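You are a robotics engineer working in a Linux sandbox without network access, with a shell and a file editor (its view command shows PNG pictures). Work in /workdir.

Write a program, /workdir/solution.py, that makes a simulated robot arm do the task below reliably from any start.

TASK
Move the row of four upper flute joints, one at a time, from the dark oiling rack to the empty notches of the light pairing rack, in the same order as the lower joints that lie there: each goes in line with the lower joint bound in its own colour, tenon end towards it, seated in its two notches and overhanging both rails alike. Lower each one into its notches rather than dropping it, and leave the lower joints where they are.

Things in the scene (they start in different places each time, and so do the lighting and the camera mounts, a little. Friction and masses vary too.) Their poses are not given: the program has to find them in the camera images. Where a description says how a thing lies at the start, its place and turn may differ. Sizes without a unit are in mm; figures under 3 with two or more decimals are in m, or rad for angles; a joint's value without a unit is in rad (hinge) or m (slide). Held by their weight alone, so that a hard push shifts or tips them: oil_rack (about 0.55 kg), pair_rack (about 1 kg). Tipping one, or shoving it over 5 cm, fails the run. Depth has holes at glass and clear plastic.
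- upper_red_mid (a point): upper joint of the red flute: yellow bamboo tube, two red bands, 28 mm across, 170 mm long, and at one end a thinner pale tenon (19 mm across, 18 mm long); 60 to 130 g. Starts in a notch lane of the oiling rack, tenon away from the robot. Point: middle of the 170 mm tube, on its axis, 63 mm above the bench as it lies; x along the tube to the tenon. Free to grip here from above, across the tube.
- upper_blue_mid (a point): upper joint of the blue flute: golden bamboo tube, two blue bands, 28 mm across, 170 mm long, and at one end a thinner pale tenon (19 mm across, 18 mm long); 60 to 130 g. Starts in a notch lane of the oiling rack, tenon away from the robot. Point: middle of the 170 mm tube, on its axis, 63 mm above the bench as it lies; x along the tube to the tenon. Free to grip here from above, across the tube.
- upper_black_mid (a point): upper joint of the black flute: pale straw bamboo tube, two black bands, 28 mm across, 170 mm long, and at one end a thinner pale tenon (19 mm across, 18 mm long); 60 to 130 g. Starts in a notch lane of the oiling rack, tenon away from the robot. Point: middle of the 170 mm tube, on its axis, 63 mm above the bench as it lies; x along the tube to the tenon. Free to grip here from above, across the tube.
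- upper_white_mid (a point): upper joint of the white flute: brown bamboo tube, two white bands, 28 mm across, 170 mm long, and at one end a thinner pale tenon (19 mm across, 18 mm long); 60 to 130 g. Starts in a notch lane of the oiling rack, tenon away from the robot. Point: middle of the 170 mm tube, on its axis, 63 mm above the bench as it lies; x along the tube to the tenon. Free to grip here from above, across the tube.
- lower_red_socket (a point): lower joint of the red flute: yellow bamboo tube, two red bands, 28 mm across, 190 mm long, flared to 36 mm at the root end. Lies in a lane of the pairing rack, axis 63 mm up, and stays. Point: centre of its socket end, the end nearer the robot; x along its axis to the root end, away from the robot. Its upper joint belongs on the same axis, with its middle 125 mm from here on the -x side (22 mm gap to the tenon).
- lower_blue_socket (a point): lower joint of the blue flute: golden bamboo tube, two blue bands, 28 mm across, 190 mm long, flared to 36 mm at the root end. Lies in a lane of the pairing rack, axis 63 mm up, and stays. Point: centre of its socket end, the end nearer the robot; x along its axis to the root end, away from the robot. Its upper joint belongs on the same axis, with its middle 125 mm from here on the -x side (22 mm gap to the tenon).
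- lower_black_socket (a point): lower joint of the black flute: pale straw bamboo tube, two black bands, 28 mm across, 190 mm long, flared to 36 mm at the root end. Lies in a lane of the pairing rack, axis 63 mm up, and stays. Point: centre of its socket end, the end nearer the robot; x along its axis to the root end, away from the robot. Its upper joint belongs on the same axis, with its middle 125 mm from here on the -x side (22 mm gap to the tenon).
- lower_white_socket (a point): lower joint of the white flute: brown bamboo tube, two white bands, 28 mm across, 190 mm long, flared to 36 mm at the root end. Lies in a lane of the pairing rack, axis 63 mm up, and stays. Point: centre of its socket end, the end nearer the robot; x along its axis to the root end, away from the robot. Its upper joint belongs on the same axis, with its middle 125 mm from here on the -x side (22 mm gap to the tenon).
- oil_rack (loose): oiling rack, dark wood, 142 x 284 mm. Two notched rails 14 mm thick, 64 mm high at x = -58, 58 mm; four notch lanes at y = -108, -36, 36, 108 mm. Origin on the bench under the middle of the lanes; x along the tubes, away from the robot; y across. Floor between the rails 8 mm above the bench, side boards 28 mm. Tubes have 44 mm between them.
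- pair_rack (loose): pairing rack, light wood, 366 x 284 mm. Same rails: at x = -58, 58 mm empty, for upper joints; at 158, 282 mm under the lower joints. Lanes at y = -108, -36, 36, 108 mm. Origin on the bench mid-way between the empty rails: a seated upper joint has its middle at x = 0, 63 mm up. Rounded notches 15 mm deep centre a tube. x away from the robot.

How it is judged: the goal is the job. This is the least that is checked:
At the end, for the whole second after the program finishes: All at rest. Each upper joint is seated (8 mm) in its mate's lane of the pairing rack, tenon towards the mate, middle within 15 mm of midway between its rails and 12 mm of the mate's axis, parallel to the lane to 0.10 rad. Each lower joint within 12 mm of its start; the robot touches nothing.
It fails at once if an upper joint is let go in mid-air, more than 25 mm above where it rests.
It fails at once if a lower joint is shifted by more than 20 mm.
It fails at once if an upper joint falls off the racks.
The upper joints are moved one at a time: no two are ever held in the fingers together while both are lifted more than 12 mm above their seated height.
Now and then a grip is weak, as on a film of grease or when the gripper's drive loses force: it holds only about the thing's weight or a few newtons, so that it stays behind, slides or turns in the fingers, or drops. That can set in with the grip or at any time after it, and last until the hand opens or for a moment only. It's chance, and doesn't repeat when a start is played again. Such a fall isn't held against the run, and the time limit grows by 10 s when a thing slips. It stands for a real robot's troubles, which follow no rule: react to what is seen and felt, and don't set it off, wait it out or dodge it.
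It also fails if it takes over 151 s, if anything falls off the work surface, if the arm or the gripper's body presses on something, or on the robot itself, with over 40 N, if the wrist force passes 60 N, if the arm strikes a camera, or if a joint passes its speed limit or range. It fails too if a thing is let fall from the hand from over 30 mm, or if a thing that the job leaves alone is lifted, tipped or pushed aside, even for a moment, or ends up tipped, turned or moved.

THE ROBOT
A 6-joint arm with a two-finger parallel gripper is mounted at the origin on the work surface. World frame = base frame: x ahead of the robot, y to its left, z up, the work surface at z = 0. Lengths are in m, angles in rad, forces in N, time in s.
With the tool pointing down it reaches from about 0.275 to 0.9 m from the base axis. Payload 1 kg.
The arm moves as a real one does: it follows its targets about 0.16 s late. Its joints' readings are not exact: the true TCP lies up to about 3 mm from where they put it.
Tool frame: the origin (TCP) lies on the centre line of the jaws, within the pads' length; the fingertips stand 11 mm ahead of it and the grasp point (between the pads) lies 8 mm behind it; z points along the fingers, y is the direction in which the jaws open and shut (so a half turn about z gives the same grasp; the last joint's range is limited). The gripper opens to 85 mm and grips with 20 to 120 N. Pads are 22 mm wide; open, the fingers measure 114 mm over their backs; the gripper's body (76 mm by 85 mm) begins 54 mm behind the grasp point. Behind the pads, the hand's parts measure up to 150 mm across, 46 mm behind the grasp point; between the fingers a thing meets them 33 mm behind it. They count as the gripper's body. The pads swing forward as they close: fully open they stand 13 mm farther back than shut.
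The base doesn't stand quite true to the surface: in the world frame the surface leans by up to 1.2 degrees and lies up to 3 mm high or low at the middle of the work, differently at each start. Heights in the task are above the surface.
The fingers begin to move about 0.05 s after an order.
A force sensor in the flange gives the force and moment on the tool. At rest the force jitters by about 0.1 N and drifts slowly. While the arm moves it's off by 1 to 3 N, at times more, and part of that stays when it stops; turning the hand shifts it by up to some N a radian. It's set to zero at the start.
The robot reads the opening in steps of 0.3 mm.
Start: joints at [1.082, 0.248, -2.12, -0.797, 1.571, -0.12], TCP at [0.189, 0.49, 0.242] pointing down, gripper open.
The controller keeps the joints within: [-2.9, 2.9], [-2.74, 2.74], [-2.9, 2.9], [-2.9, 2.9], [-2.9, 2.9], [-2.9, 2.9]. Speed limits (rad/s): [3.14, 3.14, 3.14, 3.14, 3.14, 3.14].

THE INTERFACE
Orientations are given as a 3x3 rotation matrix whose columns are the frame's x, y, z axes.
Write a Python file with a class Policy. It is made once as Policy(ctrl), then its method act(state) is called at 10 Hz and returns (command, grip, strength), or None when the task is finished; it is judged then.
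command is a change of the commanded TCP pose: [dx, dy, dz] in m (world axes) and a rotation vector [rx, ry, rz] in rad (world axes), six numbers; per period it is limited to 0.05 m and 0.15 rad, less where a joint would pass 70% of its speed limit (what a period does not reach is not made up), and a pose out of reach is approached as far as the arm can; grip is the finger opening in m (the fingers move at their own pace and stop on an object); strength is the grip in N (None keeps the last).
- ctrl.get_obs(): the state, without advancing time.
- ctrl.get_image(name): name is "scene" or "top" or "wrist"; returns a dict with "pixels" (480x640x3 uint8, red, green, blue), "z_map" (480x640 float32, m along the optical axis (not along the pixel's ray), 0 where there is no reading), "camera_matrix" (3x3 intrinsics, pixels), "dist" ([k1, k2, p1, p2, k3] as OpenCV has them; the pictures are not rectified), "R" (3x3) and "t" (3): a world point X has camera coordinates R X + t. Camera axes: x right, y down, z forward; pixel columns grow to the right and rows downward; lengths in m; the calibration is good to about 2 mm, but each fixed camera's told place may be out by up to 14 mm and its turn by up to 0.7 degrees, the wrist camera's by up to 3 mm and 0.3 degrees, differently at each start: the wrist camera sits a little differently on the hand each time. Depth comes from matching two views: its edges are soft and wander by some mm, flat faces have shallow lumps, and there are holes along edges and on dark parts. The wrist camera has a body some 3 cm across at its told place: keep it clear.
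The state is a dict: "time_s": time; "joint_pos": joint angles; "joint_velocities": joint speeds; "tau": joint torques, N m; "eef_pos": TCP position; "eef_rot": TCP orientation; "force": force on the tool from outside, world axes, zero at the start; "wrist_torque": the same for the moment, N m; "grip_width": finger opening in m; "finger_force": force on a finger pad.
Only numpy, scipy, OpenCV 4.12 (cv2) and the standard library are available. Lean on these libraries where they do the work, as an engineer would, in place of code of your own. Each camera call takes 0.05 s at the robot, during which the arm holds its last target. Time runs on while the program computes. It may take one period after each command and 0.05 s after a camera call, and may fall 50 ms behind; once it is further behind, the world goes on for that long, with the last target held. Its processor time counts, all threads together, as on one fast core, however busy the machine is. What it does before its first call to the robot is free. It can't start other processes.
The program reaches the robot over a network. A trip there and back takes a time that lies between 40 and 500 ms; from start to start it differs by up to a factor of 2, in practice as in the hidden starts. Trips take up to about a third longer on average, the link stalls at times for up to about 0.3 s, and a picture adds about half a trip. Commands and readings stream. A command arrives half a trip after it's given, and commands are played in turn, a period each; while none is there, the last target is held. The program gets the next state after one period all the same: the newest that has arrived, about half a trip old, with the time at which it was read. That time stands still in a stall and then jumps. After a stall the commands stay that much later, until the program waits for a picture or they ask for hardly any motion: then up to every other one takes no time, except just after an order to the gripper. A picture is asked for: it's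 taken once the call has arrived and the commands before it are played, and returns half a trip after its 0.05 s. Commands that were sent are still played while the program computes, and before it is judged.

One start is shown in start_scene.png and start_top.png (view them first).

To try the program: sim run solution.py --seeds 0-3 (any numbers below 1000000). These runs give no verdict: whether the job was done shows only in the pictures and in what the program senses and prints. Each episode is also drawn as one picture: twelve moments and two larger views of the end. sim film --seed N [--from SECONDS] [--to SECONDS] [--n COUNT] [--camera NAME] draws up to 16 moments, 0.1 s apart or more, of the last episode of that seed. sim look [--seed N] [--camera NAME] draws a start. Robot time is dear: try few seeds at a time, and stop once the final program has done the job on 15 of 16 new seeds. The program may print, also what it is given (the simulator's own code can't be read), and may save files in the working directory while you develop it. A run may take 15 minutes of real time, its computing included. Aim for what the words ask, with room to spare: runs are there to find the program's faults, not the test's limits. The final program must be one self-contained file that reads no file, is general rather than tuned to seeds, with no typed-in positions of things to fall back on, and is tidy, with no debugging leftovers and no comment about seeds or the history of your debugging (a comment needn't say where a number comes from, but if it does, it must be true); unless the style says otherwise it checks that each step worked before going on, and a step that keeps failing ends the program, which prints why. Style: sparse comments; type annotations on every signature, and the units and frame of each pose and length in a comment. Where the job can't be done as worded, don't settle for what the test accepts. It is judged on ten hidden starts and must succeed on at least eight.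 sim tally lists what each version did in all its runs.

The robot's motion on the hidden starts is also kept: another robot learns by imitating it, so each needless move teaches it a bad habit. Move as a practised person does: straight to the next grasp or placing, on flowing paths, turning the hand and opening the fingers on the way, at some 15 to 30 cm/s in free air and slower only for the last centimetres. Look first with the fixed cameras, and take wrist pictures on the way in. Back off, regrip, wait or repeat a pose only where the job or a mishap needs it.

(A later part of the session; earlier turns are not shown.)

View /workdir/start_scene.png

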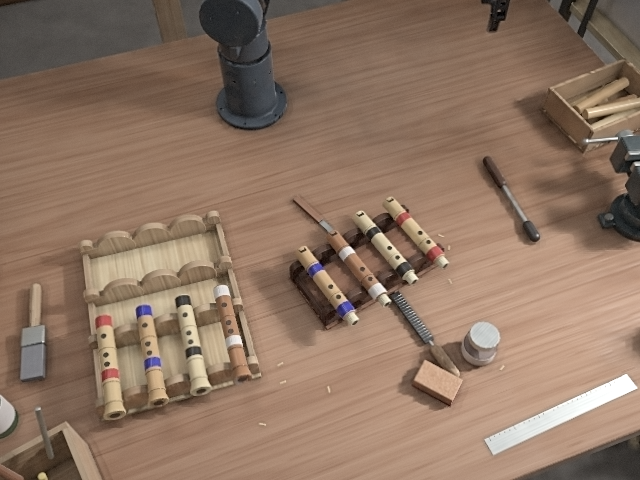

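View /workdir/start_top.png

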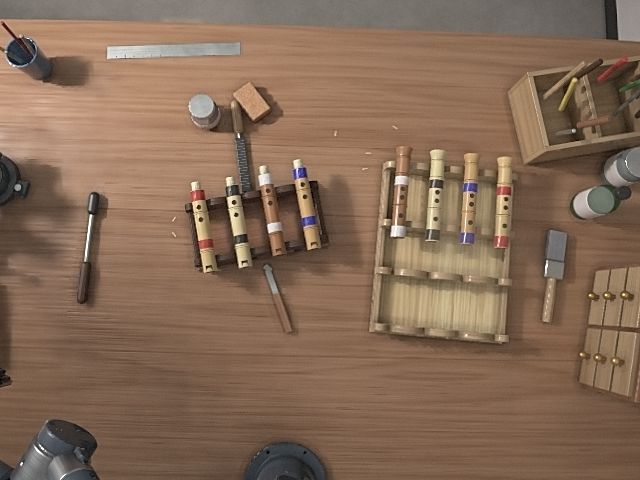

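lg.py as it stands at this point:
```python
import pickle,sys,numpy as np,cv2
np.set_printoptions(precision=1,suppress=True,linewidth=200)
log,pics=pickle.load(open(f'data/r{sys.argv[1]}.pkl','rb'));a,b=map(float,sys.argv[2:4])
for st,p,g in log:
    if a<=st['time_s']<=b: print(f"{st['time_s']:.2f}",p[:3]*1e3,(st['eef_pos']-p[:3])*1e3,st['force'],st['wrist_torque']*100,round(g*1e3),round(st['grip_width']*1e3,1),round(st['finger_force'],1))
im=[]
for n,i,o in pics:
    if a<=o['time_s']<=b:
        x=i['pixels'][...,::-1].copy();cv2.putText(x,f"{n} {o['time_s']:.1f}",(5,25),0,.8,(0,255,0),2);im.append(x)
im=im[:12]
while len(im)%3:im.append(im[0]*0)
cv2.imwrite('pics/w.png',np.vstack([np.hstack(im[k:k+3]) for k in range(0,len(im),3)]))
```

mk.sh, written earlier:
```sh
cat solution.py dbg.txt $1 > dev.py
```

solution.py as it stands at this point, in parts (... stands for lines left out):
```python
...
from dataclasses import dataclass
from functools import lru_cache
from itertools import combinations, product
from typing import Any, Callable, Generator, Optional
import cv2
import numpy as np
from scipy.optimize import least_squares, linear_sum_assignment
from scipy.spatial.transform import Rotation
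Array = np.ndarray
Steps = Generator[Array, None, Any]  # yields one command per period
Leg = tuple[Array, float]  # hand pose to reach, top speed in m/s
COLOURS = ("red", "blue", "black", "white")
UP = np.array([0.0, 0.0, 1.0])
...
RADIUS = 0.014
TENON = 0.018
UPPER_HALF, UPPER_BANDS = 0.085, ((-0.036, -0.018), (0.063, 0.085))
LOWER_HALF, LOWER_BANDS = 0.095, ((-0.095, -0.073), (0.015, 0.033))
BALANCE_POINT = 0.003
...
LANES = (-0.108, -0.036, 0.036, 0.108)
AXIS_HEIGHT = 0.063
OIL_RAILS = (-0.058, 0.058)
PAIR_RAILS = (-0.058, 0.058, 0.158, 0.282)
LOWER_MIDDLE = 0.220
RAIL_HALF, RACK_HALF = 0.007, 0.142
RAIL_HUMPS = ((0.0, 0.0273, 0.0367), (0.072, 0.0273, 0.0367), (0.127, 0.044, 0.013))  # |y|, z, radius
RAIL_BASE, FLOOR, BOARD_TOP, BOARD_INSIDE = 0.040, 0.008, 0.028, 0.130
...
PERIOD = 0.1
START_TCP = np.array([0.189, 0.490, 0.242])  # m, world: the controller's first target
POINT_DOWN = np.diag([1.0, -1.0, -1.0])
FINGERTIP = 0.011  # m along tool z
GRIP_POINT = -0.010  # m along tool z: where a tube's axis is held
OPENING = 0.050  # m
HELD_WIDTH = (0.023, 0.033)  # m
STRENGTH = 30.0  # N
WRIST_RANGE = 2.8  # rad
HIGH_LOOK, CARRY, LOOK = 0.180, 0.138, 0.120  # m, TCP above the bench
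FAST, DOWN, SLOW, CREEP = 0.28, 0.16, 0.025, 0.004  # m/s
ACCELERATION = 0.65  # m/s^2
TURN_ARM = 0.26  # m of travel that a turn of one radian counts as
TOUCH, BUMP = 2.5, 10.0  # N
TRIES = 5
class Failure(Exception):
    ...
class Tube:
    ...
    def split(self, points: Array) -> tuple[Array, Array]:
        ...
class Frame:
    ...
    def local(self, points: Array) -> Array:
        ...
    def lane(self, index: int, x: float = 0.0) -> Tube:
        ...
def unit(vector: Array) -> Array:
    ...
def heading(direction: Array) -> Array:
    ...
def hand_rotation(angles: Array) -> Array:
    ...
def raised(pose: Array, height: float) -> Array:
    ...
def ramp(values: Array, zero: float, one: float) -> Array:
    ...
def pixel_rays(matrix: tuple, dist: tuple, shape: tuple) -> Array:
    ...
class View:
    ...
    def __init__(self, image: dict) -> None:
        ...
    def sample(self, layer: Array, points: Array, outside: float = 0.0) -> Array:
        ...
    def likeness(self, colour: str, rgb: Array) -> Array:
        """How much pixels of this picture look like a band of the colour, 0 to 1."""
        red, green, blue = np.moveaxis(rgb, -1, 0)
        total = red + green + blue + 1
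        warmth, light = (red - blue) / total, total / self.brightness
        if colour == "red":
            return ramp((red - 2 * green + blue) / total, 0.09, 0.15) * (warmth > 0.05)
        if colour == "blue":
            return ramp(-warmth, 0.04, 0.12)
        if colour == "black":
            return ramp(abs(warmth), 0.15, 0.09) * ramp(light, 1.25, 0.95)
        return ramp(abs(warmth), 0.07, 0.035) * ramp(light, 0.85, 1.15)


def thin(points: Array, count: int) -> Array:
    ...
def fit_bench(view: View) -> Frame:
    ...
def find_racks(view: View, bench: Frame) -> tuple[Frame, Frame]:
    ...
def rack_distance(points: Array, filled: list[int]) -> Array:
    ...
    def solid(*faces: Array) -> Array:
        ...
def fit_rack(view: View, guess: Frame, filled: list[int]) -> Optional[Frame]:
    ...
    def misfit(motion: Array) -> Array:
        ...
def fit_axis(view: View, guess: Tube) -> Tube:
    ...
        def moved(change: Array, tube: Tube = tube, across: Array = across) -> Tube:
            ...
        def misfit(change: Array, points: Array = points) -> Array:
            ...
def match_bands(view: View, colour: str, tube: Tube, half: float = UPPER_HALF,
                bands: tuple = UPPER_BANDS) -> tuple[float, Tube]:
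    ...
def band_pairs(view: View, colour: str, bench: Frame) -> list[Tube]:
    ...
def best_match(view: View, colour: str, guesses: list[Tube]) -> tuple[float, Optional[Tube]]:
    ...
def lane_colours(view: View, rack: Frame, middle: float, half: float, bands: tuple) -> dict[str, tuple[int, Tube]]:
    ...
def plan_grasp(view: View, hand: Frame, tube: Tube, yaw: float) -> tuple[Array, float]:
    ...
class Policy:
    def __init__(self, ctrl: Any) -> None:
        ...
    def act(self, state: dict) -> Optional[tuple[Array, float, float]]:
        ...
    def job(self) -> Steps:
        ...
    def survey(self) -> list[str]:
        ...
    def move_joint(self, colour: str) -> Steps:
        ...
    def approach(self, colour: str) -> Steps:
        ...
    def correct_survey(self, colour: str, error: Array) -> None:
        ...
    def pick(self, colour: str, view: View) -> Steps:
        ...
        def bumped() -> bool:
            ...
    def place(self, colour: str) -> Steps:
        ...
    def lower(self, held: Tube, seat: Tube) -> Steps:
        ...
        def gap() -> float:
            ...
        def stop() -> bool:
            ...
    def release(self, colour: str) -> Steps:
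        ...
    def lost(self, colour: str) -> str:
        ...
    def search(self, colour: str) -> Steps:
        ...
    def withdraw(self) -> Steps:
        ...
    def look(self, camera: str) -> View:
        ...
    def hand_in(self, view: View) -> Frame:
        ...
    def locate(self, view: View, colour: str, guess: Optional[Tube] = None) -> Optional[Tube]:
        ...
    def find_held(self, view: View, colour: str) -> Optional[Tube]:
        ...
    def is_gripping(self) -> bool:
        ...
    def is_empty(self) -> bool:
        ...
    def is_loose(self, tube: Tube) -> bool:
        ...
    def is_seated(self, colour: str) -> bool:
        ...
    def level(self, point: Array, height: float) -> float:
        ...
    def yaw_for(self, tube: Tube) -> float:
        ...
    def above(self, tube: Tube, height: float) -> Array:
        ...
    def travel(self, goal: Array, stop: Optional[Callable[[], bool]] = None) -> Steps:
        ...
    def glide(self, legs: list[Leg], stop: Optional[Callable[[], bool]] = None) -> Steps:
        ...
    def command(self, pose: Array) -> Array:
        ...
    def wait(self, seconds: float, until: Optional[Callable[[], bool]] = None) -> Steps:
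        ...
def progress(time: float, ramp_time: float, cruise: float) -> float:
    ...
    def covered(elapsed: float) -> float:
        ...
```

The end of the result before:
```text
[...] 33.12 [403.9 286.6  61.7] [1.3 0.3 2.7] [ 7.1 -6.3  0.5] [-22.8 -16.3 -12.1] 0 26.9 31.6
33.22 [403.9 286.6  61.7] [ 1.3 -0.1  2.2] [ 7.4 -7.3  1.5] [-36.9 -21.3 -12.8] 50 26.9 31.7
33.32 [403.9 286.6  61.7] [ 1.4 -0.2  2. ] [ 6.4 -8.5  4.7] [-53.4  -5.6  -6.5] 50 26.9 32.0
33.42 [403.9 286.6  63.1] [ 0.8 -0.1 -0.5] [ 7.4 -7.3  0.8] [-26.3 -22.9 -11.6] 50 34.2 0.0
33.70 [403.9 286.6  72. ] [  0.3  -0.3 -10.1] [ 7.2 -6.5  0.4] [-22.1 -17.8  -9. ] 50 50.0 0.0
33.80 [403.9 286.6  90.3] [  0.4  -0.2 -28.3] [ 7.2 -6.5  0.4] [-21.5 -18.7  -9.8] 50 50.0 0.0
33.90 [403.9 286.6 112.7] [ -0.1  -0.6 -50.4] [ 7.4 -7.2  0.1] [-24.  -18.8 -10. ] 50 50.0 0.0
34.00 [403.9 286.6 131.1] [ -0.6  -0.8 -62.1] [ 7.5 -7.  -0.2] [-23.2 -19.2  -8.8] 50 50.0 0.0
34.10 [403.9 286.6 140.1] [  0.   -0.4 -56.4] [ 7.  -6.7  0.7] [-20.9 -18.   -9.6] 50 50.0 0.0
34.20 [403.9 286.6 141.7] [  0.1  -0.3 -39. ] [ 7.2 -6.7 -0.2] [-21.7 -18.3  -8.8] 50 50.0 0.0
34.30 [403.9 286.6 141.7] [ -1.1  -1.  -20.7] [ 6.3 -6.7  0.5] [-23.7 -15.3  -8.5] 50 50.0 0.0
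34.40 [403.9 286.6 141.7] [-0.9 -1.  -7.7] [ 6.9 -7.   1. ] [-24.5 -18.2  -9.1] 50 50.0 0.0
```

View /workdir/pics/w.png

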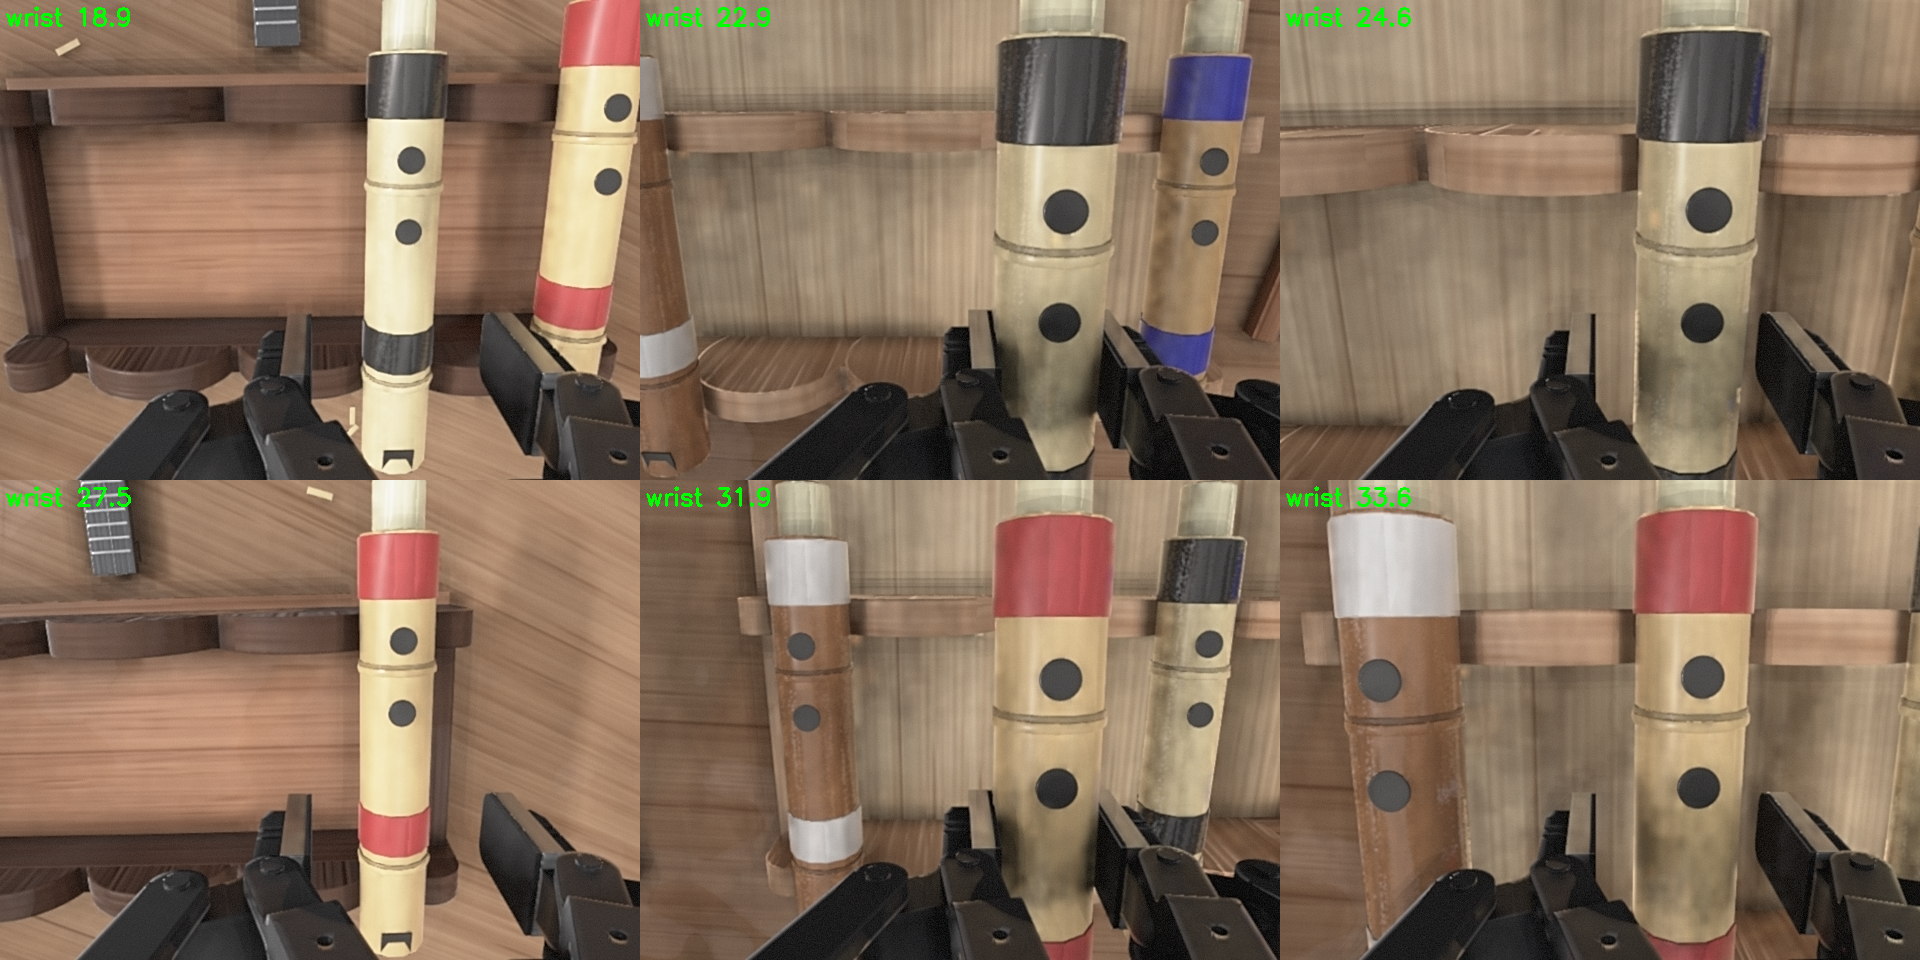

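```bash
cd /workdir; cat > t3.py <<'E'
from solution import *
import pickle,glob
np.set_printoptions(precision=2,suppress=True,linewidth=220)
def st(v,t,name):
    side=unit(np.cross(t.axis,v.camera.origin-t.mid));turn=np.linspace(-.7,.7,7)[:,None,None]
    o=name
    for lo,hi in((.067,.081),(-.012,.01)):
        al=np.arange(lo,hi,.001);sk=t.mid+al[:,None]*t.axis+RADIUS*(np.cos(turn)*np.cross(side,t.axis)+np.sin(turn)*side)
        c=v.sample(v.rgb,sk).reshape(-1,3);T=c.sum(1)+1
        o+=f' | w{np.percentile((c[:,0]-c[:,2])/T,[10,50,90])} y{np.percentile((c[:,1]-c[:,2])/T,[10,50,90])} l{np.percentile(T/v.brightness,[10,50,90])}'
    print(o)
for f in('87201','10194'):
    log,pics=pickle.load(open(f'data/r{f}.pkl','rb'))
    v=View(pics[0][1]);b=fit_bench(v);p,o=find_racks(v,b);U=lane_colours(v,o,0,UPPER_HALF,UPPER_BANDS);st(v,U['black'][1],'top')
    for k in(10,11):
      pass
    for k in(8,9,10):
        w=View(pics[k][1]);ob=pics[k][2];ax=ob['eef_rot'][:,0]
        cam=w.camera.origin;mid=cam+ob['eef_rot']@[-.07,.022,.123]
        if k==8: q,t=best_match(w,'black',band_pairs(w,'black',b))
        else: q,t=best_match(w,'black',[Tube(mid,ax)])
        if t: st(w,t,f'{k} {q:.2f}')
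E
python3 t3.py
```

```text
top | w[0.02 0.03 0.08] y[0.01 0.02 0.05] l[0.5  0.71 1.63] | w[0.06 0.08 0.12] y[0.05 0.07 0.08] l[1.64 1.88 2.02]
8 0.78 | w[0.01 0.01 0.04] y[0.   0.   0.02] l[0.59 0.8  1.17] | w[0.05 0.06 0.1 ] y[0.04 0.05 0.07] l[1.79 2.02 2.08]
9 0.61 | w[0.01 0.01 0.03] y[0.   0.   0.01] l[0.46 0.67 0.95] | w[0.07 0.1  0.12] y[0.05 0.07 0.08] l[0.33 0.89 1.19]
10 0.63 | w[0.01 0.01 0.04] y[0.   0.   0.01] l[0.45 0.62 0.84] | w[0.09 0.1  0.12] y[0.06 0.07 0.08] l[0.82 1.   1.16]
top | w[0.02 0.04 0.09] y[0.01 0.02 0.06] l[0.33 0.54 0.75] | w[0.09 0.1  0.11] y[0.07 0.08 0.08] l[1.43 1.75 1.8 ]
8 0.84 | w[0.04 0.05 0.07] y[0.02 0.03 0.03] l[0.74 0.88 1.02] | w[0.04 0.06 0.1 ] y[0.04 0.05 0.07] l[1.81 2.14 2.18]
9 0.87 | w[0.02 0.03 0.07] y[0.01 0.02 0.04] l[0.51 0.64 0.71] | w[0.09 0.1  0.1 ] y[0.06 0.07 0.07] l[1.04 1.53 1.67]
10 0.88 | w[0.02 0.04 0.06] y[0.01 0.02 0.03] l[0.55 0.68 0.73] | w[0.09 0.1  0.1 ] y[0.07 0.07 0.07] l[1.47 1.64 1.71]
```

```bash
cd /workdir; sed -i 's/return ramp(abs(warmth), 0.15, 0.09) \* ramp(light, 1.25, 0.95)/return ramp(abs(warmth), 0.15, 0.09) * ramp((green - blue) \/ total, 0.065, 0.04) * ramp(light, 1.4, 1.05)/' solution.py; python3 t3.py | cut -c1-10; python3 t1.py | grep '^  black' | cut -c1-100; sh mk.sh; sim run dev.py --seeds 2-7
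```

```text
top | w[0.
8 0.82 | w
9 0.85 | w
10 0.86 | 
top | w[0.
8 0.84 | w
9 0.86 | w
10 0.85 | 
  black 1 [222.   -37.13  61.24] 0.51 1 [ -5.   -37.74  61.56] [-0.02 -0.02  0.47  0.11] [0.17 0.46]
  black 0 [ 221.   -106.9    61.21] 0.33 1 [ -6.   -35.76  61.86] [-0.05 -0.05  0.48  0.02] [-0.26 -
  black 1 [224.   -36.95  61.54] 0.41 2 [-2.   37.06 61.13] [-0.04 -0.04  0.38  0.15] [-0.08 -0.16  
  black 3 [220.   108.13  62.45] 0.43 3 [ 10.99 106.43  62.64] [-0.05 -0.05  0.5   0.05] [-0.71 -0.5
  black 0 [ 224.   -107.74   61.33] 0.44 3 [ -2.   107.58  61.14] [-0.02 -0.02  0.54  0.03] [ 0.21 -
  black 0 [ 220.   -108.67   61.86] 0.48 2 [ 2.   36.21 62.13] [-0.02 -0.02  0.55  0.02] [-0.67 -0.2
seed 2: ran (36.64 s, 0.86 s of it while the program computed)
  peaks (forces smoothed over 0.04 s; joint_speed as a share of its limit): {'wrist_N': 11.16, 'joint_speed': 0.27}
  printed:
    [9.5] held [-5.   0.9 -8.9] [ 0.1 -0.1] cmd gap -2.8 meas -0.4 dF [-0.7 -2.4  3.5] white err [ 1.  -0.2 -0.3] q 0.97 
    [17.6] held [-3.   0.8 -9. ] [ 0.  -0.2] cmd gap -2.8 meas -0.2 dF [-0.1  0.2  2.6] black err [-0.   0.  -0.2] q 0.87 
    [25.4] held [-3.   0.8 -9. ] [ 0.  -0.1] cmd gap -2.4 meas -0.3 dF [-3.1  1.5  6.3] red err [-0.   0.3 -0.2] q 0.91 
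    [33.9] held [-3.   0.8 -8.9] [ 0.1 -0. ] cmd gap -2.8 meas -0.2 dF [-1.3 -0.6  6. ] blue err [ 1.   0.3 -0.1] q 0.95 
    done: all four upper joints were seen seated
    id 5428
seed 3: ran (34.4 s, 0.58 s of it while the program computed)
  peaks (forces smoothed over 0.04 s; joint_speed as a share of its limit): {'wrist_N': 9.32, 'joint_speed': 0.28}
  printed:
    [8.6] held [-4.   0.6 -9.2] [ 0.  -0.1] cmd gap -2.4 meas -0.1 dF [0.2 1.9 2.6] red err [ 1.  -0.1 -0.3] q 0.88 
    [16.4] held [-4.   0.4 -8.9] [-0.2 -0.1] cmd gap -2.0 meas 0.2 dF [-1.7  1.9  4. ] white err [ 2.  -0.2  0.1] q 0.92 
    [24.1] held [-3.   0.5 -8.9] [-0.  -0.1] cmd gap -2.0 meas 0.0 dF [-0.6  0.7  2.8] blue err [ 1.  -0.4 -0.1] q 0.93 
    [31.9] held [-4.   0.6 -8.8] [ 0.2 -0.2] cmd gap -2.4 meas -0.2 dF [-1.6  0.7  5.3] black err [ 2.  -0.5 -0.1] q 0.76 
    done: all four upper joints were seen seated
    id 65553
seed 4: ran (44.9 s, 0.69 s of it while the program computed)
  peaks (forces smoothed over 0.04 s; joint_speed as a share of its limit): {'wrist_N': 10.75, 'joint_speed': 0.31}
  printed:
    [8.4] held [-4.   0.7 -9.3] [ 0.2 -0.3] cmd gap -1.6 meas 0.2 dF [-1.7 -1.3  3.4] black err [-0.  -0.2  0.1] q 0.86 
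    [16.2] held [-4.   0.4 -8.8] [-0.1 -0.3] cmd gap -2.4 meas -0.1 dF [-2.5 -2.4  5.4] red err [ 1.  -0.1 -0. ] q 0.96 
    [25.1] held [-3.   0.5 -9. ] [ 0.  -0.1] cmd gap -2.0 meas 0.2 dF [-0.2 -0.8  2.8] blue err [1.  0.2 0.1] q 0.95 
    white joint: it slipped from the fingers
    [31.7] locate white q 0.98 (array([ 0.446, -0.24 ,  0.064]), array([-6.,  1.]))
    [32.6] locate white q 0.99 (array([ 0.446, -0.24 ,  0.064]), array([-6.,  1.]))
    white joint: it slipped from the fingers
    [35.4] locate white q 0.98 (array([ 0.446, -0.241,  0.064]), array([-6.,  1.]))
    [36.3] locate white q 0.99 (array([ 0.446, -0.241,  0.064]), array([-6.,  1.]))
    [41.7] held [-3.   0.4 -8.9] [-0.2 -0.2] cmd gap -1.6 meas 0.6 dF [-1.4 -2.9  2.9] [42.1] locate white q 0.99 (array([0.372, 0.26 , 0.064]), array([-5.,  1.]))
    white err [ 1.  -0.1  0.2] q 0.99 
    done: all four upper joints were seen seated
    id 61120
seed 5: ran (33.45 s, 0.6 s of it while the program computed)
  peaks (forces smoothed over 0.04 s; joint_speed as a share of its limit): {'wrist_N': 9.01, 'joint_speed': 0.22}
  printed:
    [7.6] held [-4.   1.3 -9.2] [-0.1 -0.3] cmd gap -1.6 meas 0.4 dF [-1.1  0.3  2.6] red err [ 1.  -1.  -0.1] q 0.95 
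    [14.2] held [-4.   1.3 -8.7] [ 0.1 -0.2] cmd gap -1.7 meas 0.4 dF [-0.8  1.9  2.5] blue err [ 1.  -0.4  0.1] q 0.99 
    [22.3] held [-4.   1.3 -8.9] [ 0.1 -0.3] cmd gap -2.5 meas -0.1 dF [-1.8  3.5  5.4] black err [ 1.  -0.3 -0.1] q 0.86 
    [30.9] held [-3.   1.3 -8.9] [ 0.1 -0.3] cmd gap -1.7 meas 0.3 dF [-0.3  2.1  2.6] white err [-0.  -0.2  0.2] q 0.96 
    done: all four upper joints were seen seated
    id 19829
seed 6: ran (34.33 s, 0.61 s of it while the program computed)
  peaks (forces smoothed over 0.04 s; joint_speed as a share of its limit): {'wrist_N': 7.1, 'joint_speed': 0.23}
  printed:
    [8.7] held [-4.   1.6 -9.1] [ 0.3 -0.2] cmd gap -1.6 meas 0.3 dF [-0.8 -0.2  2.6] black err [ 1.  -0.6 -0.1] q 0.88 
    [16.1] held [-4.   1.5 -8.8] [ 0.1 -0.3] cmd gap -2.5 meas -0.2 dF [-1.2 -0.3  3.7] white err [ 1.  -0.3 -0.1] q 0.93 
    [23.4] held [-4.   1.4 -8.8] [ 0.1 -0.1] cmd gap -2.5 meas -0.1 dF [-1.7 -0.8  5.1] blue err [ 2.  -0.3  0.1] q 0.98 
    [31.8] held [-4.   1.6 -8.6] [ 0.5 -0.1] cmd gap -2.5 meas -0.1 dF [-1.4 -1.5  3. ] red err [ 2.  -0.4 -0.2] q 0.96 
    done: all four upper joints were seen seated
    id 81993
seed 7: ran (35.65 s, 0.61 s of it while the program computed)
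  peaks (forces smoothed over 0.04 s; joint_speed as a share of its limit): {'wrist_N': 7.84, 'joint_speed': 0.25}
  printed:
    [8.3] held [-3.  -0.4 -8.9] [ 0.  -0.2] cmd gap -1.7 meas -0.0 dF [-1.3  1.5  3.8] blue err [-0.  -0.1 -0. ] q 0.95 
    [15.8] held [-3.  -0.3 -9.2] [ 0.2 -0.4] cmd gap -1.7 meas 0.1 dF [-0.5  0.1  2.8] white err [ 1.  -0.2  0.1] q 0.95 
    [23.8] held [-3.  -0.3 -8.9] [ 0.1 -0.2] cmd gap -2.1 meas -0.0 dF [-1.   1.1  2.7] red err [ 1.  -0.1 -0.2] q 0.95 
    [33.1] held [-3.  -0.3 -8.8] [ 0.1 -0.4] cmd gap -2.1 meas 0.3 dF [-1.   2.8  3.5] black err [ 1.  -0.1 -0.1] q 0.80 
    done: all four upper joints were seen seated
    id 85906
seed 2 drawn, picture: /workdir/pics/film_16_2.png
seed 3 drawn, picture: /workdir/pics/film_16_3.png
seed 4 drawn, picture: /workdir/pics/film_16_4.png
seed 5 drawn, picture: /workdir/pics/film_16_5.png
seed 6 drawn, picture: /workdir/pics/film_16_6.png
seed 7 drawn, picture: /workdir/pics/film_16_7.png
6 run
```

```bash
cd /workdir; python3 lg.py 61120 28 38.5
```

View /workdir/pics/film_16_4.png

```text
28.03 [ 439.9 -158.1  140.6] [ -8.3 101.6   2.8] [ 0.4  5.2 -0.7] [14.9 -1.4 -4.8] 50 50.0 0.0
28.13 [ 442.5 -186.   140.6] [ -8.2 101.6   2.8] [1.1 6.9 0.4] [16.9 -3.5 -4.8] 50 50.0 0.0
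28.23 [ 444.8 -211.2  140.5] [-8.1 99.   2.8] [-0.   6.6  0.7] [17.7 -2.1 -5.7] 50 50.0 0.0
28.33 [ 446.4 -228.5  135.1] [-7.1 88.4  8.2] [0.7 4.7 0.3] [16.8 -2.6 -5.9] 50 50.0 0.0
28.43 [ 447.2 -236.1  125.3] [-5.4 68.3 18. ] [1.5 6.4 0.6] [15.9 -1.8 -5.9] 50 50.0 0.0
28.52 [ 447.3 -237.3  122.7] [-3.2 45.1 20.6] [ 0.3  5.5 -0.1] [14.3  0.6 -6. ] 50 50.0 0.0
28.63 [ 448.4 -238.1  120.3] [-2.2 22.2 20.4] [1.  5.7 1.2] [13.1 -2.9 -5.8] 50 50.0 0.0
28.94 [ 451.2 -240.   114.1] [-4.3  3.9  9.2] [0.5 6.  0.6] [17.8 -1.5 -5.3] 50 50.0 0.0
29.04 [ 451.4 -240.1  105.8] [-4.   3.3 17.4] [0.7 6.7 0.4] [19.8 -0.1 -6.5] 50 50.0 0.0
29.14 [ 451.2 -240.1   90.7] [-2.9  2.4 31.3] [0.6 6.3 0.4] [18.6  0.2 -5.8] 50 50.0 0.0
29.24 [ 451.  -240.1   74.7] [-0.7  0.2 43.4] [ 1.3  5.  -0.5] [16.5 -5.3 -5.3] 50 50.0 0.0
29.34 [ 450.8 -240.1   60.5] [ 0.4 -0.9 50.2] [0.  5.5 0.5] [17.1 -0.9 -6.2] 50 50.0 0.0
29.44 [ 450.7 -240.1   54.5] [ 1.1 -1.5 44.7] [1.  6.7 0.9] [16.5 -2.5 -5.6] 50 50.0 0.0
29.54 [ 450.7 -240.1   54.2] [ 1.6 -1.9 30.5] [1.4 5.4 0.3] [15.  -4.  -5.6] 50 50.0 0.0
29.64 [ 450.7 -240.1   54.2] [ 1.3 -1.8 15.6] [ 1.5  5.4 -0.2] [14.9 -4.8 -4.8] 50 50.0 0.0
29.74 [ 450.7 -240.1   54.2] [ 0.6 -1.2  4.9] [ 0.5  5.4 -0.4] [17.4 -3.8 -7.4] 0 50.0 0.0
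29.84 [ 450.7 -240.1   54.2] [ 0.8 -1.3  1.5] [1.2 5.4 0.2] [15.9 -3.1 -5.7] 0 50.0 0.0
29.94 [ 450.7 -240.1   54.2] [ 1.3 -1.8  1.4] [0.8 5.1 0.2] [14.5 -2.3 -5.5] 0 45.2 0.0
30.04 [ 450.7 -240.1   54.2] [ 1.  -1.6  1.2] [0.2 5.1 0.5] [20.2 -0.2 -5.7] 0 30.4 0.4
30.13 [ 450.7 -240.1   55.6] [ 1.3 -0.8 -0.2] [1.1 8.1 2.6] [ 57.4 -15.2  -7.8] 0 27.2 29.6
30.24 [ 450.7 -240.1   64.3] [ 1.2 -0.8 -8.9] [2.  7.8 2.4] [ 51.6 -17.3 -10.2] 0 27.2 29.5
30.34 [ 450.7 -240.1   82.5] [  1.1  -0.7 -27.2] [1.9 7.6 0.9] [ 44.1 -23.8  -7.8] 0 27.4 14.7
30.44 [ 450.7 -240.   105.8] [  0.2  -0.7 -50.9] [ 2.1  6.5 -0.4] [ 30.1 -16.6  -6.6] 0 27.7 10.3
30.54 [ 450.3 -237.2  126.1] [ -1.3  -3.  -68.1] [-0.3  5.3 -2.5] [ 9.2  0.8 -7.5] 0 27.7 9.7
30.64 [ 448.6 -226.3  137.6] [  1.  -14.2 -66.1] [ 1.2  5.9 -1.9] [15.4 -4.9 -6.6] 0 27.7 7.4
30.73 [ 445.5 -205.8  140.6] [  4.4 -34.8 -51. ] [1.1 5.9 0.7] [15.8 -5.  -6.8] 0 20.2 0.0
30.84 [ 445.7 -206.9  141.9] [  3.3 -31.5 -30.2] [-0.3  5.8  0.6] [15.  -0.2 -4. ] 50 2.7 0.0
30.94 [ 446.9 -213.   149.7] [  3.4 -20.2 -19.9] [1.6 3.8 1.2] [ 6.6 -4.5 -6. ] 50 0.0 0.0
31.04 [ 449.  -223.7  163.4] [ -1.1   5.1 -25.5] [0.3 7.5 0.1] [26.1 -4.  -6. ] 50 4.8 0.0
31.14 [ 451.  -233.6  176.1] [ -5.4  23.3 -35.7] [ 0.7  6.3 -0.1] [21.8 -1.3 -5.4] 50 19.6 0.0
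31.24 [ 451.9 -238.2  182. ] [ -7.2  28.6 -37.9] [ 0.3  5.9 -1. ] [20.6  0.6 -4.6] 50 34.4 0.0
31.34 [ 452.  -238.7  182.6] [ -5.5  22.6 -28.6] [0.6 5.5 0.4] [13.6 -1.8 -5.6] 50 49.0 0.0
31.44 [ 451.9 -238.8  180.9] [ -2.8  13.2 -14.3] [ 0.1  5.5 -0.4] [12.8 -1.5 -5.5] 50 50.0 0.0
31.76 [ 451.4 -239.1  171.3] [ 0.1  1.6 10.1] [ 0.7  6.  -0.4] [16.8 -2.6 -5.3] 50 50.0 0.0
31.86 [ 450.5 -239.7  153.4] [ 1.3  1.6 28.4] [ 0.7  5.5 -0.3] [18.2 -3.  -6.7] 50 50.0 0.0
31.96 [ 449.5 -240.3  135.2] [ 2.1  1.9 46.6] [0.4 5.7 0.1] [18.6  0.2 -6.3] 50 50.0 0.0
32.06 [ 448.9 -240.6  124.7] [ 5.1  0.1 54.5] [0.4 5.2 1.8] [14.6 -2.7 -5.7] 50 50.0 0.0
32.16 [ 448.8 -240.7  122.6] [ 4.3 -0.2 43. ] [ 0.4  6.4 -0.3] [16.5  1.6 -3.8] 50 50.0 0.0
32.26 [ 448.8 -240.7  122.6] [ 3.  -0.6 25.6] [ 0.5  5.5 -0.1] [16.5 -2.4 -5.3] 50 50.0 0.0
32.36 [ 449.2 -240.6  119.4] [ 1.3 -0.7 14.2] [ 1.5  6.  -0.8] [17.2 -3.7 -7. ] 50 50.0 0.0
32.67 [ 449.6 -240.4  113.1] [ 0.2 -1.1 11.1] [0.8 5.9 0.1] [17.7 -2.1 -5.5] 50 50.0 0.0
32.77 [ 449.5 -240.4  103.7] [ 0.1 -1.  20. ] [0.7 5.8 0.7] [16.1 -1.6 -4.8] 50 50.0 0.0
32.87 [ 449.3 -240.3   88.2] [-0.2 -0.6 33.3] [-0.1  5.6  0.3] [16.5  1.8 -4.7] 50 50.0 0.0
32.97 [ 449.  -240.3   72.2] [-1.3 -0.6 43.6] [-0.5  5.7  0.1] [18.   2.2 -6. ] 50 50.0 0.0
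33.07 [ 448.8 -240.3   58.9] [ 0.1 -1.2 49.9] [0.1 5.5 1. ] [15.6 -1.7 -5.7] 50 50.0 0.0
33.17 [ 448.7 -240.3   54.5] [ 1.  -1.6 42.4] [0.9 6.1 0.3] [16.5 -2.8 -5.5] 50 50.0 0.0
33.27 [ 448.7 -240.3   54.4] [ 1.5 -2.1 27.8] [1.  4.6 0.2] [15.3 -5.2 -4.7] 50 50.0 0.0
33.37 [ 448.7 -240.3   54.4] [ 1.1 -1.8 13.2] [ 1.5  5.6 -0.4] [16.  -4.2 -6.4] 50 50.0 0.0
33.47 [ 448.7 -240.3   54.4] [ 0.5 -1.4  3.9] [ 0.6  5.7 -0.8] [18.8 -5.4 -5.6] 0 50.0 0.0
33.57 [ 448.7 -240.3   54.4] [ 0.6 -1.5  1.3] [0.7 5.6 0. ] [16.2 -0.8 -6.6] 0 50.0 0.0
33.66 [ 448.7 -240.3   54.4] [ 0.9 -1.2  1.1] [0.8 5.4 0. ] [13.5 -3.9 -4.9] 0 46.5 0.0
33.76 [ 448.7 -240.3   54.4] [ 0.8 -0.9  1. ] [0.8 5.2 0.1] [13.8 -3.4 -5.8] 0 31.7 0.0
33.87 [ 448.7 -240.3   55.9] [ 1.1 -0.4 -0.3] [1.  6.4 2.1] [35.7 -3.7 -6.9] 0 27.2 29.5
33.97 [ 448.7 -240.3   64.6] [ 1.  -0.4 -9.1] [1.1 6.3 2.5] [35.3 -8.3 -7.8] 0 27.2 29.5
34.07 [ 448.7 -240.3   82.7] [  0.8  -0.4 -27.6] [1.7 6.2 0.7] [ 28.1 -13.   -5.2] 0 27.7 6.4
34.16 [ 448.7 -240.2  106. ] [  0.2  -0.4 -51. ] [ 1.2  5.8 -0.1] [20.9 -7.5 -6.7] 0 27.7 4.4
34.27 [ 448.3 -237.3  126.3] [ -0.5  -3.1 -68.8] [ 0.9  5.1 -1.3] [ 2.2 -0.7 -6. ] 0 27.7 4.2
34.37 [ 446.7 -226.4  137.7] [  1.4 -14.  -68.4] [ 0.5  4.8 -1.5] [ 6.  -3.5 -5.8] 0 27.7 3.4
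34.47 [ 443.6 -205.9  140.6] [  4.5 -34.4 -52.6] [ 0.9  5.6 -0.9] [16.6 -3.7 -6.7] 0 21.5 0.0
34.57 [ 443.8 -207.   142. ] [  3.6 -31.8 -33.3] [0.5 5.5 0.8] [14.8 -2.5 -6.4] 50 5.4 0.0
34.67 [ 445.1 -213.1  149.7] [  3.5 -21.3 -22.3] [2.  4.  1.1] [10.1 -9.2 -3.8] 50 0.0 0.0
34.77 [ 447.3 -223.9  163.3] [ -0.4   2.8 -26. ] [0.  6.2 0.1] [19.5 -3.9 -5.4] 50 2.4 0.0
34.87 [ 449.3 -233.9  176. ] [ -5.3  23.1 -36. ] [ 0.4  6.3 -0.2] [21.3 -1.5 -5. ] 50 16.9 0.0
34.97 [ 450.3 -238.6  182. ] [ -7.2  28.8 -38.5] [ 0.6  4.9 -0.9] [14.2 -0.3 -5.4] 50 32.0 0.0
35.07 [ 450.4 -239.1  182.6] [ -6.1  24.5 -30.8] [ 0.2  5.5 -0.8] [15.1 -0.5 -6. ] 50 47.1 0.0
35.17 [ 450.3 -239.2  180.9] [ -3.1  15.1 -16.3] [0.3 6.  0.3] [16.7 -2.9 -5.9] 50 50.0 0.0
35.50 [ 450.1 -239.4  171.3] [-0.2  1.6 10.1] [ 0.5  6.3 -0.2] [18.2 -1.8 -5.4] 50 50.0 0.0
35.60 [ 449.7 -240.   153.4] [ 0.5  1.5 28.4] [ 0.6  5.7 -0.4] [16.2 -1.8 -4.9] 50 50.0 0.0
35.70 [ 449.2 -240.5  135.1] [ 0.8  1.7 46.6] [-0.1  6.3 -0.4] [20.8  3.5 -5.7] 50 50.0 0.0
35.80 [ 449.  -240.8  124.7] [ 3.4 -0.1 53.9] [1.3 5.8 0.8] [15.7 -1.5 -6.2] 50 50.0 0.0
35.90 [ 448.9 -240.9  122.6] [ 3.1 -0.3 42.7] [1.4 5.4 1.2] [17.1 -0.8 -4.5] 50 50.0 0.0
36.00 [ 448.9 -240.9  122.6] [ 2.3 -0.6 25.5] [1.7 4.5 0. ] [14.5 -4.4 -5. ] 50 50.0 0.0
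36.10 [ 449.2 -240.7  119.4] [ 0.9 -0.7 14. ] [ 0.7  6.5 -1.2] [16.2 -4.2 -5.6] 50 50.0 0.0
36.42 [ 449.7 -240.6  113.1] [ 0.2 -1.1 11. ] [0.9 5.5 0.3] [16.5 -0.6 -3.6] 50 50.0 0.0
36.52 [ 449.6 -240.5  103.7] [ 0.2 -0.9 20. ] [0.6 5.7 0.2] [16.2 -1.5 -4.3] 50 50.0 0.0
36.62 [ 449.3 -240.5   88.2] [-0.1 -0.6 33.3] [0.6 5.4 0.8] [14.8 -2.4 -4.6] 50 50.0 0.0
36.72 [ 449.1 -240.5   72.2] [-1.2 -0.5 43.7] [ 0.2  5.8 -0.5] [16.7  0.8 -5.4] 50 50.0 0.0
36.82 [ 448.9 -240.5   58.9] [-0.1 -1.2 49.8] [0.  6.  1.4] [17.4 -0.4 -6.9] 50 50.0 0.0
36.91 [ 448.8 -240.5   54.5] [ 0.8 -1.6 43.6] [0.8 5.9 0.3] [17.6 -2.3 -5.5] 50 50.0 0.0
37.01 [ 448.8 -240.5   54.4] [ 1.4 -2.1 29.1] [ 1.3  5.3 -0.2] [15.7 -3.7 -5.6] 50 50.0 0.0
37.12 [ 448.8 -240.5   54.4] [ 1.  -1.8 13.2] [ 1.   4.6 -1. ] [15.7 -4.3 -5.7] 50 50.0 0.0
37.22 [ 448.8 -240.5   54.4] [ 0.2 -1.3  3.8] [ 0.2  6.1 -0.9] [17.2 -2.8 -4.8] 0 50.0 0.0
37.27 [ 448.8 -240.5   54.4] [ 0.3 -1.4  1.9] [-0.1  5.9  0. ] [17.9  0.6 -6. ] 0 50.0 0.0
37.27 [ 448.8 -240.5   54.4] [ 0.3 -1.4  1.9] [-0.1  5.9  0. ] [17.9  0.6 -6. ] 0 50.0 0.0
37.52 [ 448.8 -240.5   54.4] [ 0.8 -0.9  1. ] [ 0.9  5.6 -0. ] [17.7 -2.7 -5.5] 0 30.4 0.0
37.62 [ 448.8 -240.5   55.8] [ 1.1 -0.5 -0.3] [0.8 7.1 1.8] [38.2 -3.1 -9.6] 0 27.2 29.5
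37.71 [ 448.8 -240.5   64.5] [ 1.1 -0.5 -9. ] [0.9 7.2 1.9] [ 39.1  -6.7 -10. ] 0 27.2 29.5
37.82 [ 448.8 -240.5   82.7] [  1.   -0.4 -27.3] [1.1 7.3 3.1] [ 43.   -6.8 -10.5] 0 27.2 29.6
37.92 [ 448.8 -240.4  105.9] [  1.   -0.5 -50.5] [1.  7.3 3.3] [ 43.2  -8.9 -10.8] 0 27.2 29.7
38.02 [ 448.4 -237.5  126.2] [  1.5  -3.4 -70.8] [2.2 6.6 2.2] [ 33.2 -29.  -10.2] 0 27.2 29.7
38.12 [ 446.8 -226.6  137.7] [  0.1 -13.4 -80.6] [-0.2  5.4 -2.2] [15.9  2.3 -4.8] 0 27.2 29.6
38.22 [ 443.7 -206.1  140.6] [  3.5 -34.  -70.9] [ 0.8  5.1 -1.6] [13.6 -5.7 -5.1] 0 27.2 29.6
38.31 [ 439.7 -179.4  140.7] [  7.4 -60.4 -53.8] [ 0.7  5.7 -1.7] [18.4 -3.7 -4.9] 0 27.2 29.6
38.42 [ 435.6 -151.7  140.7] [ 10.9 -86.7 -31.2] [ 1.2  5.5 -1. ] [12.6 -1.9 -5. ] 0 27.2 29.6
```

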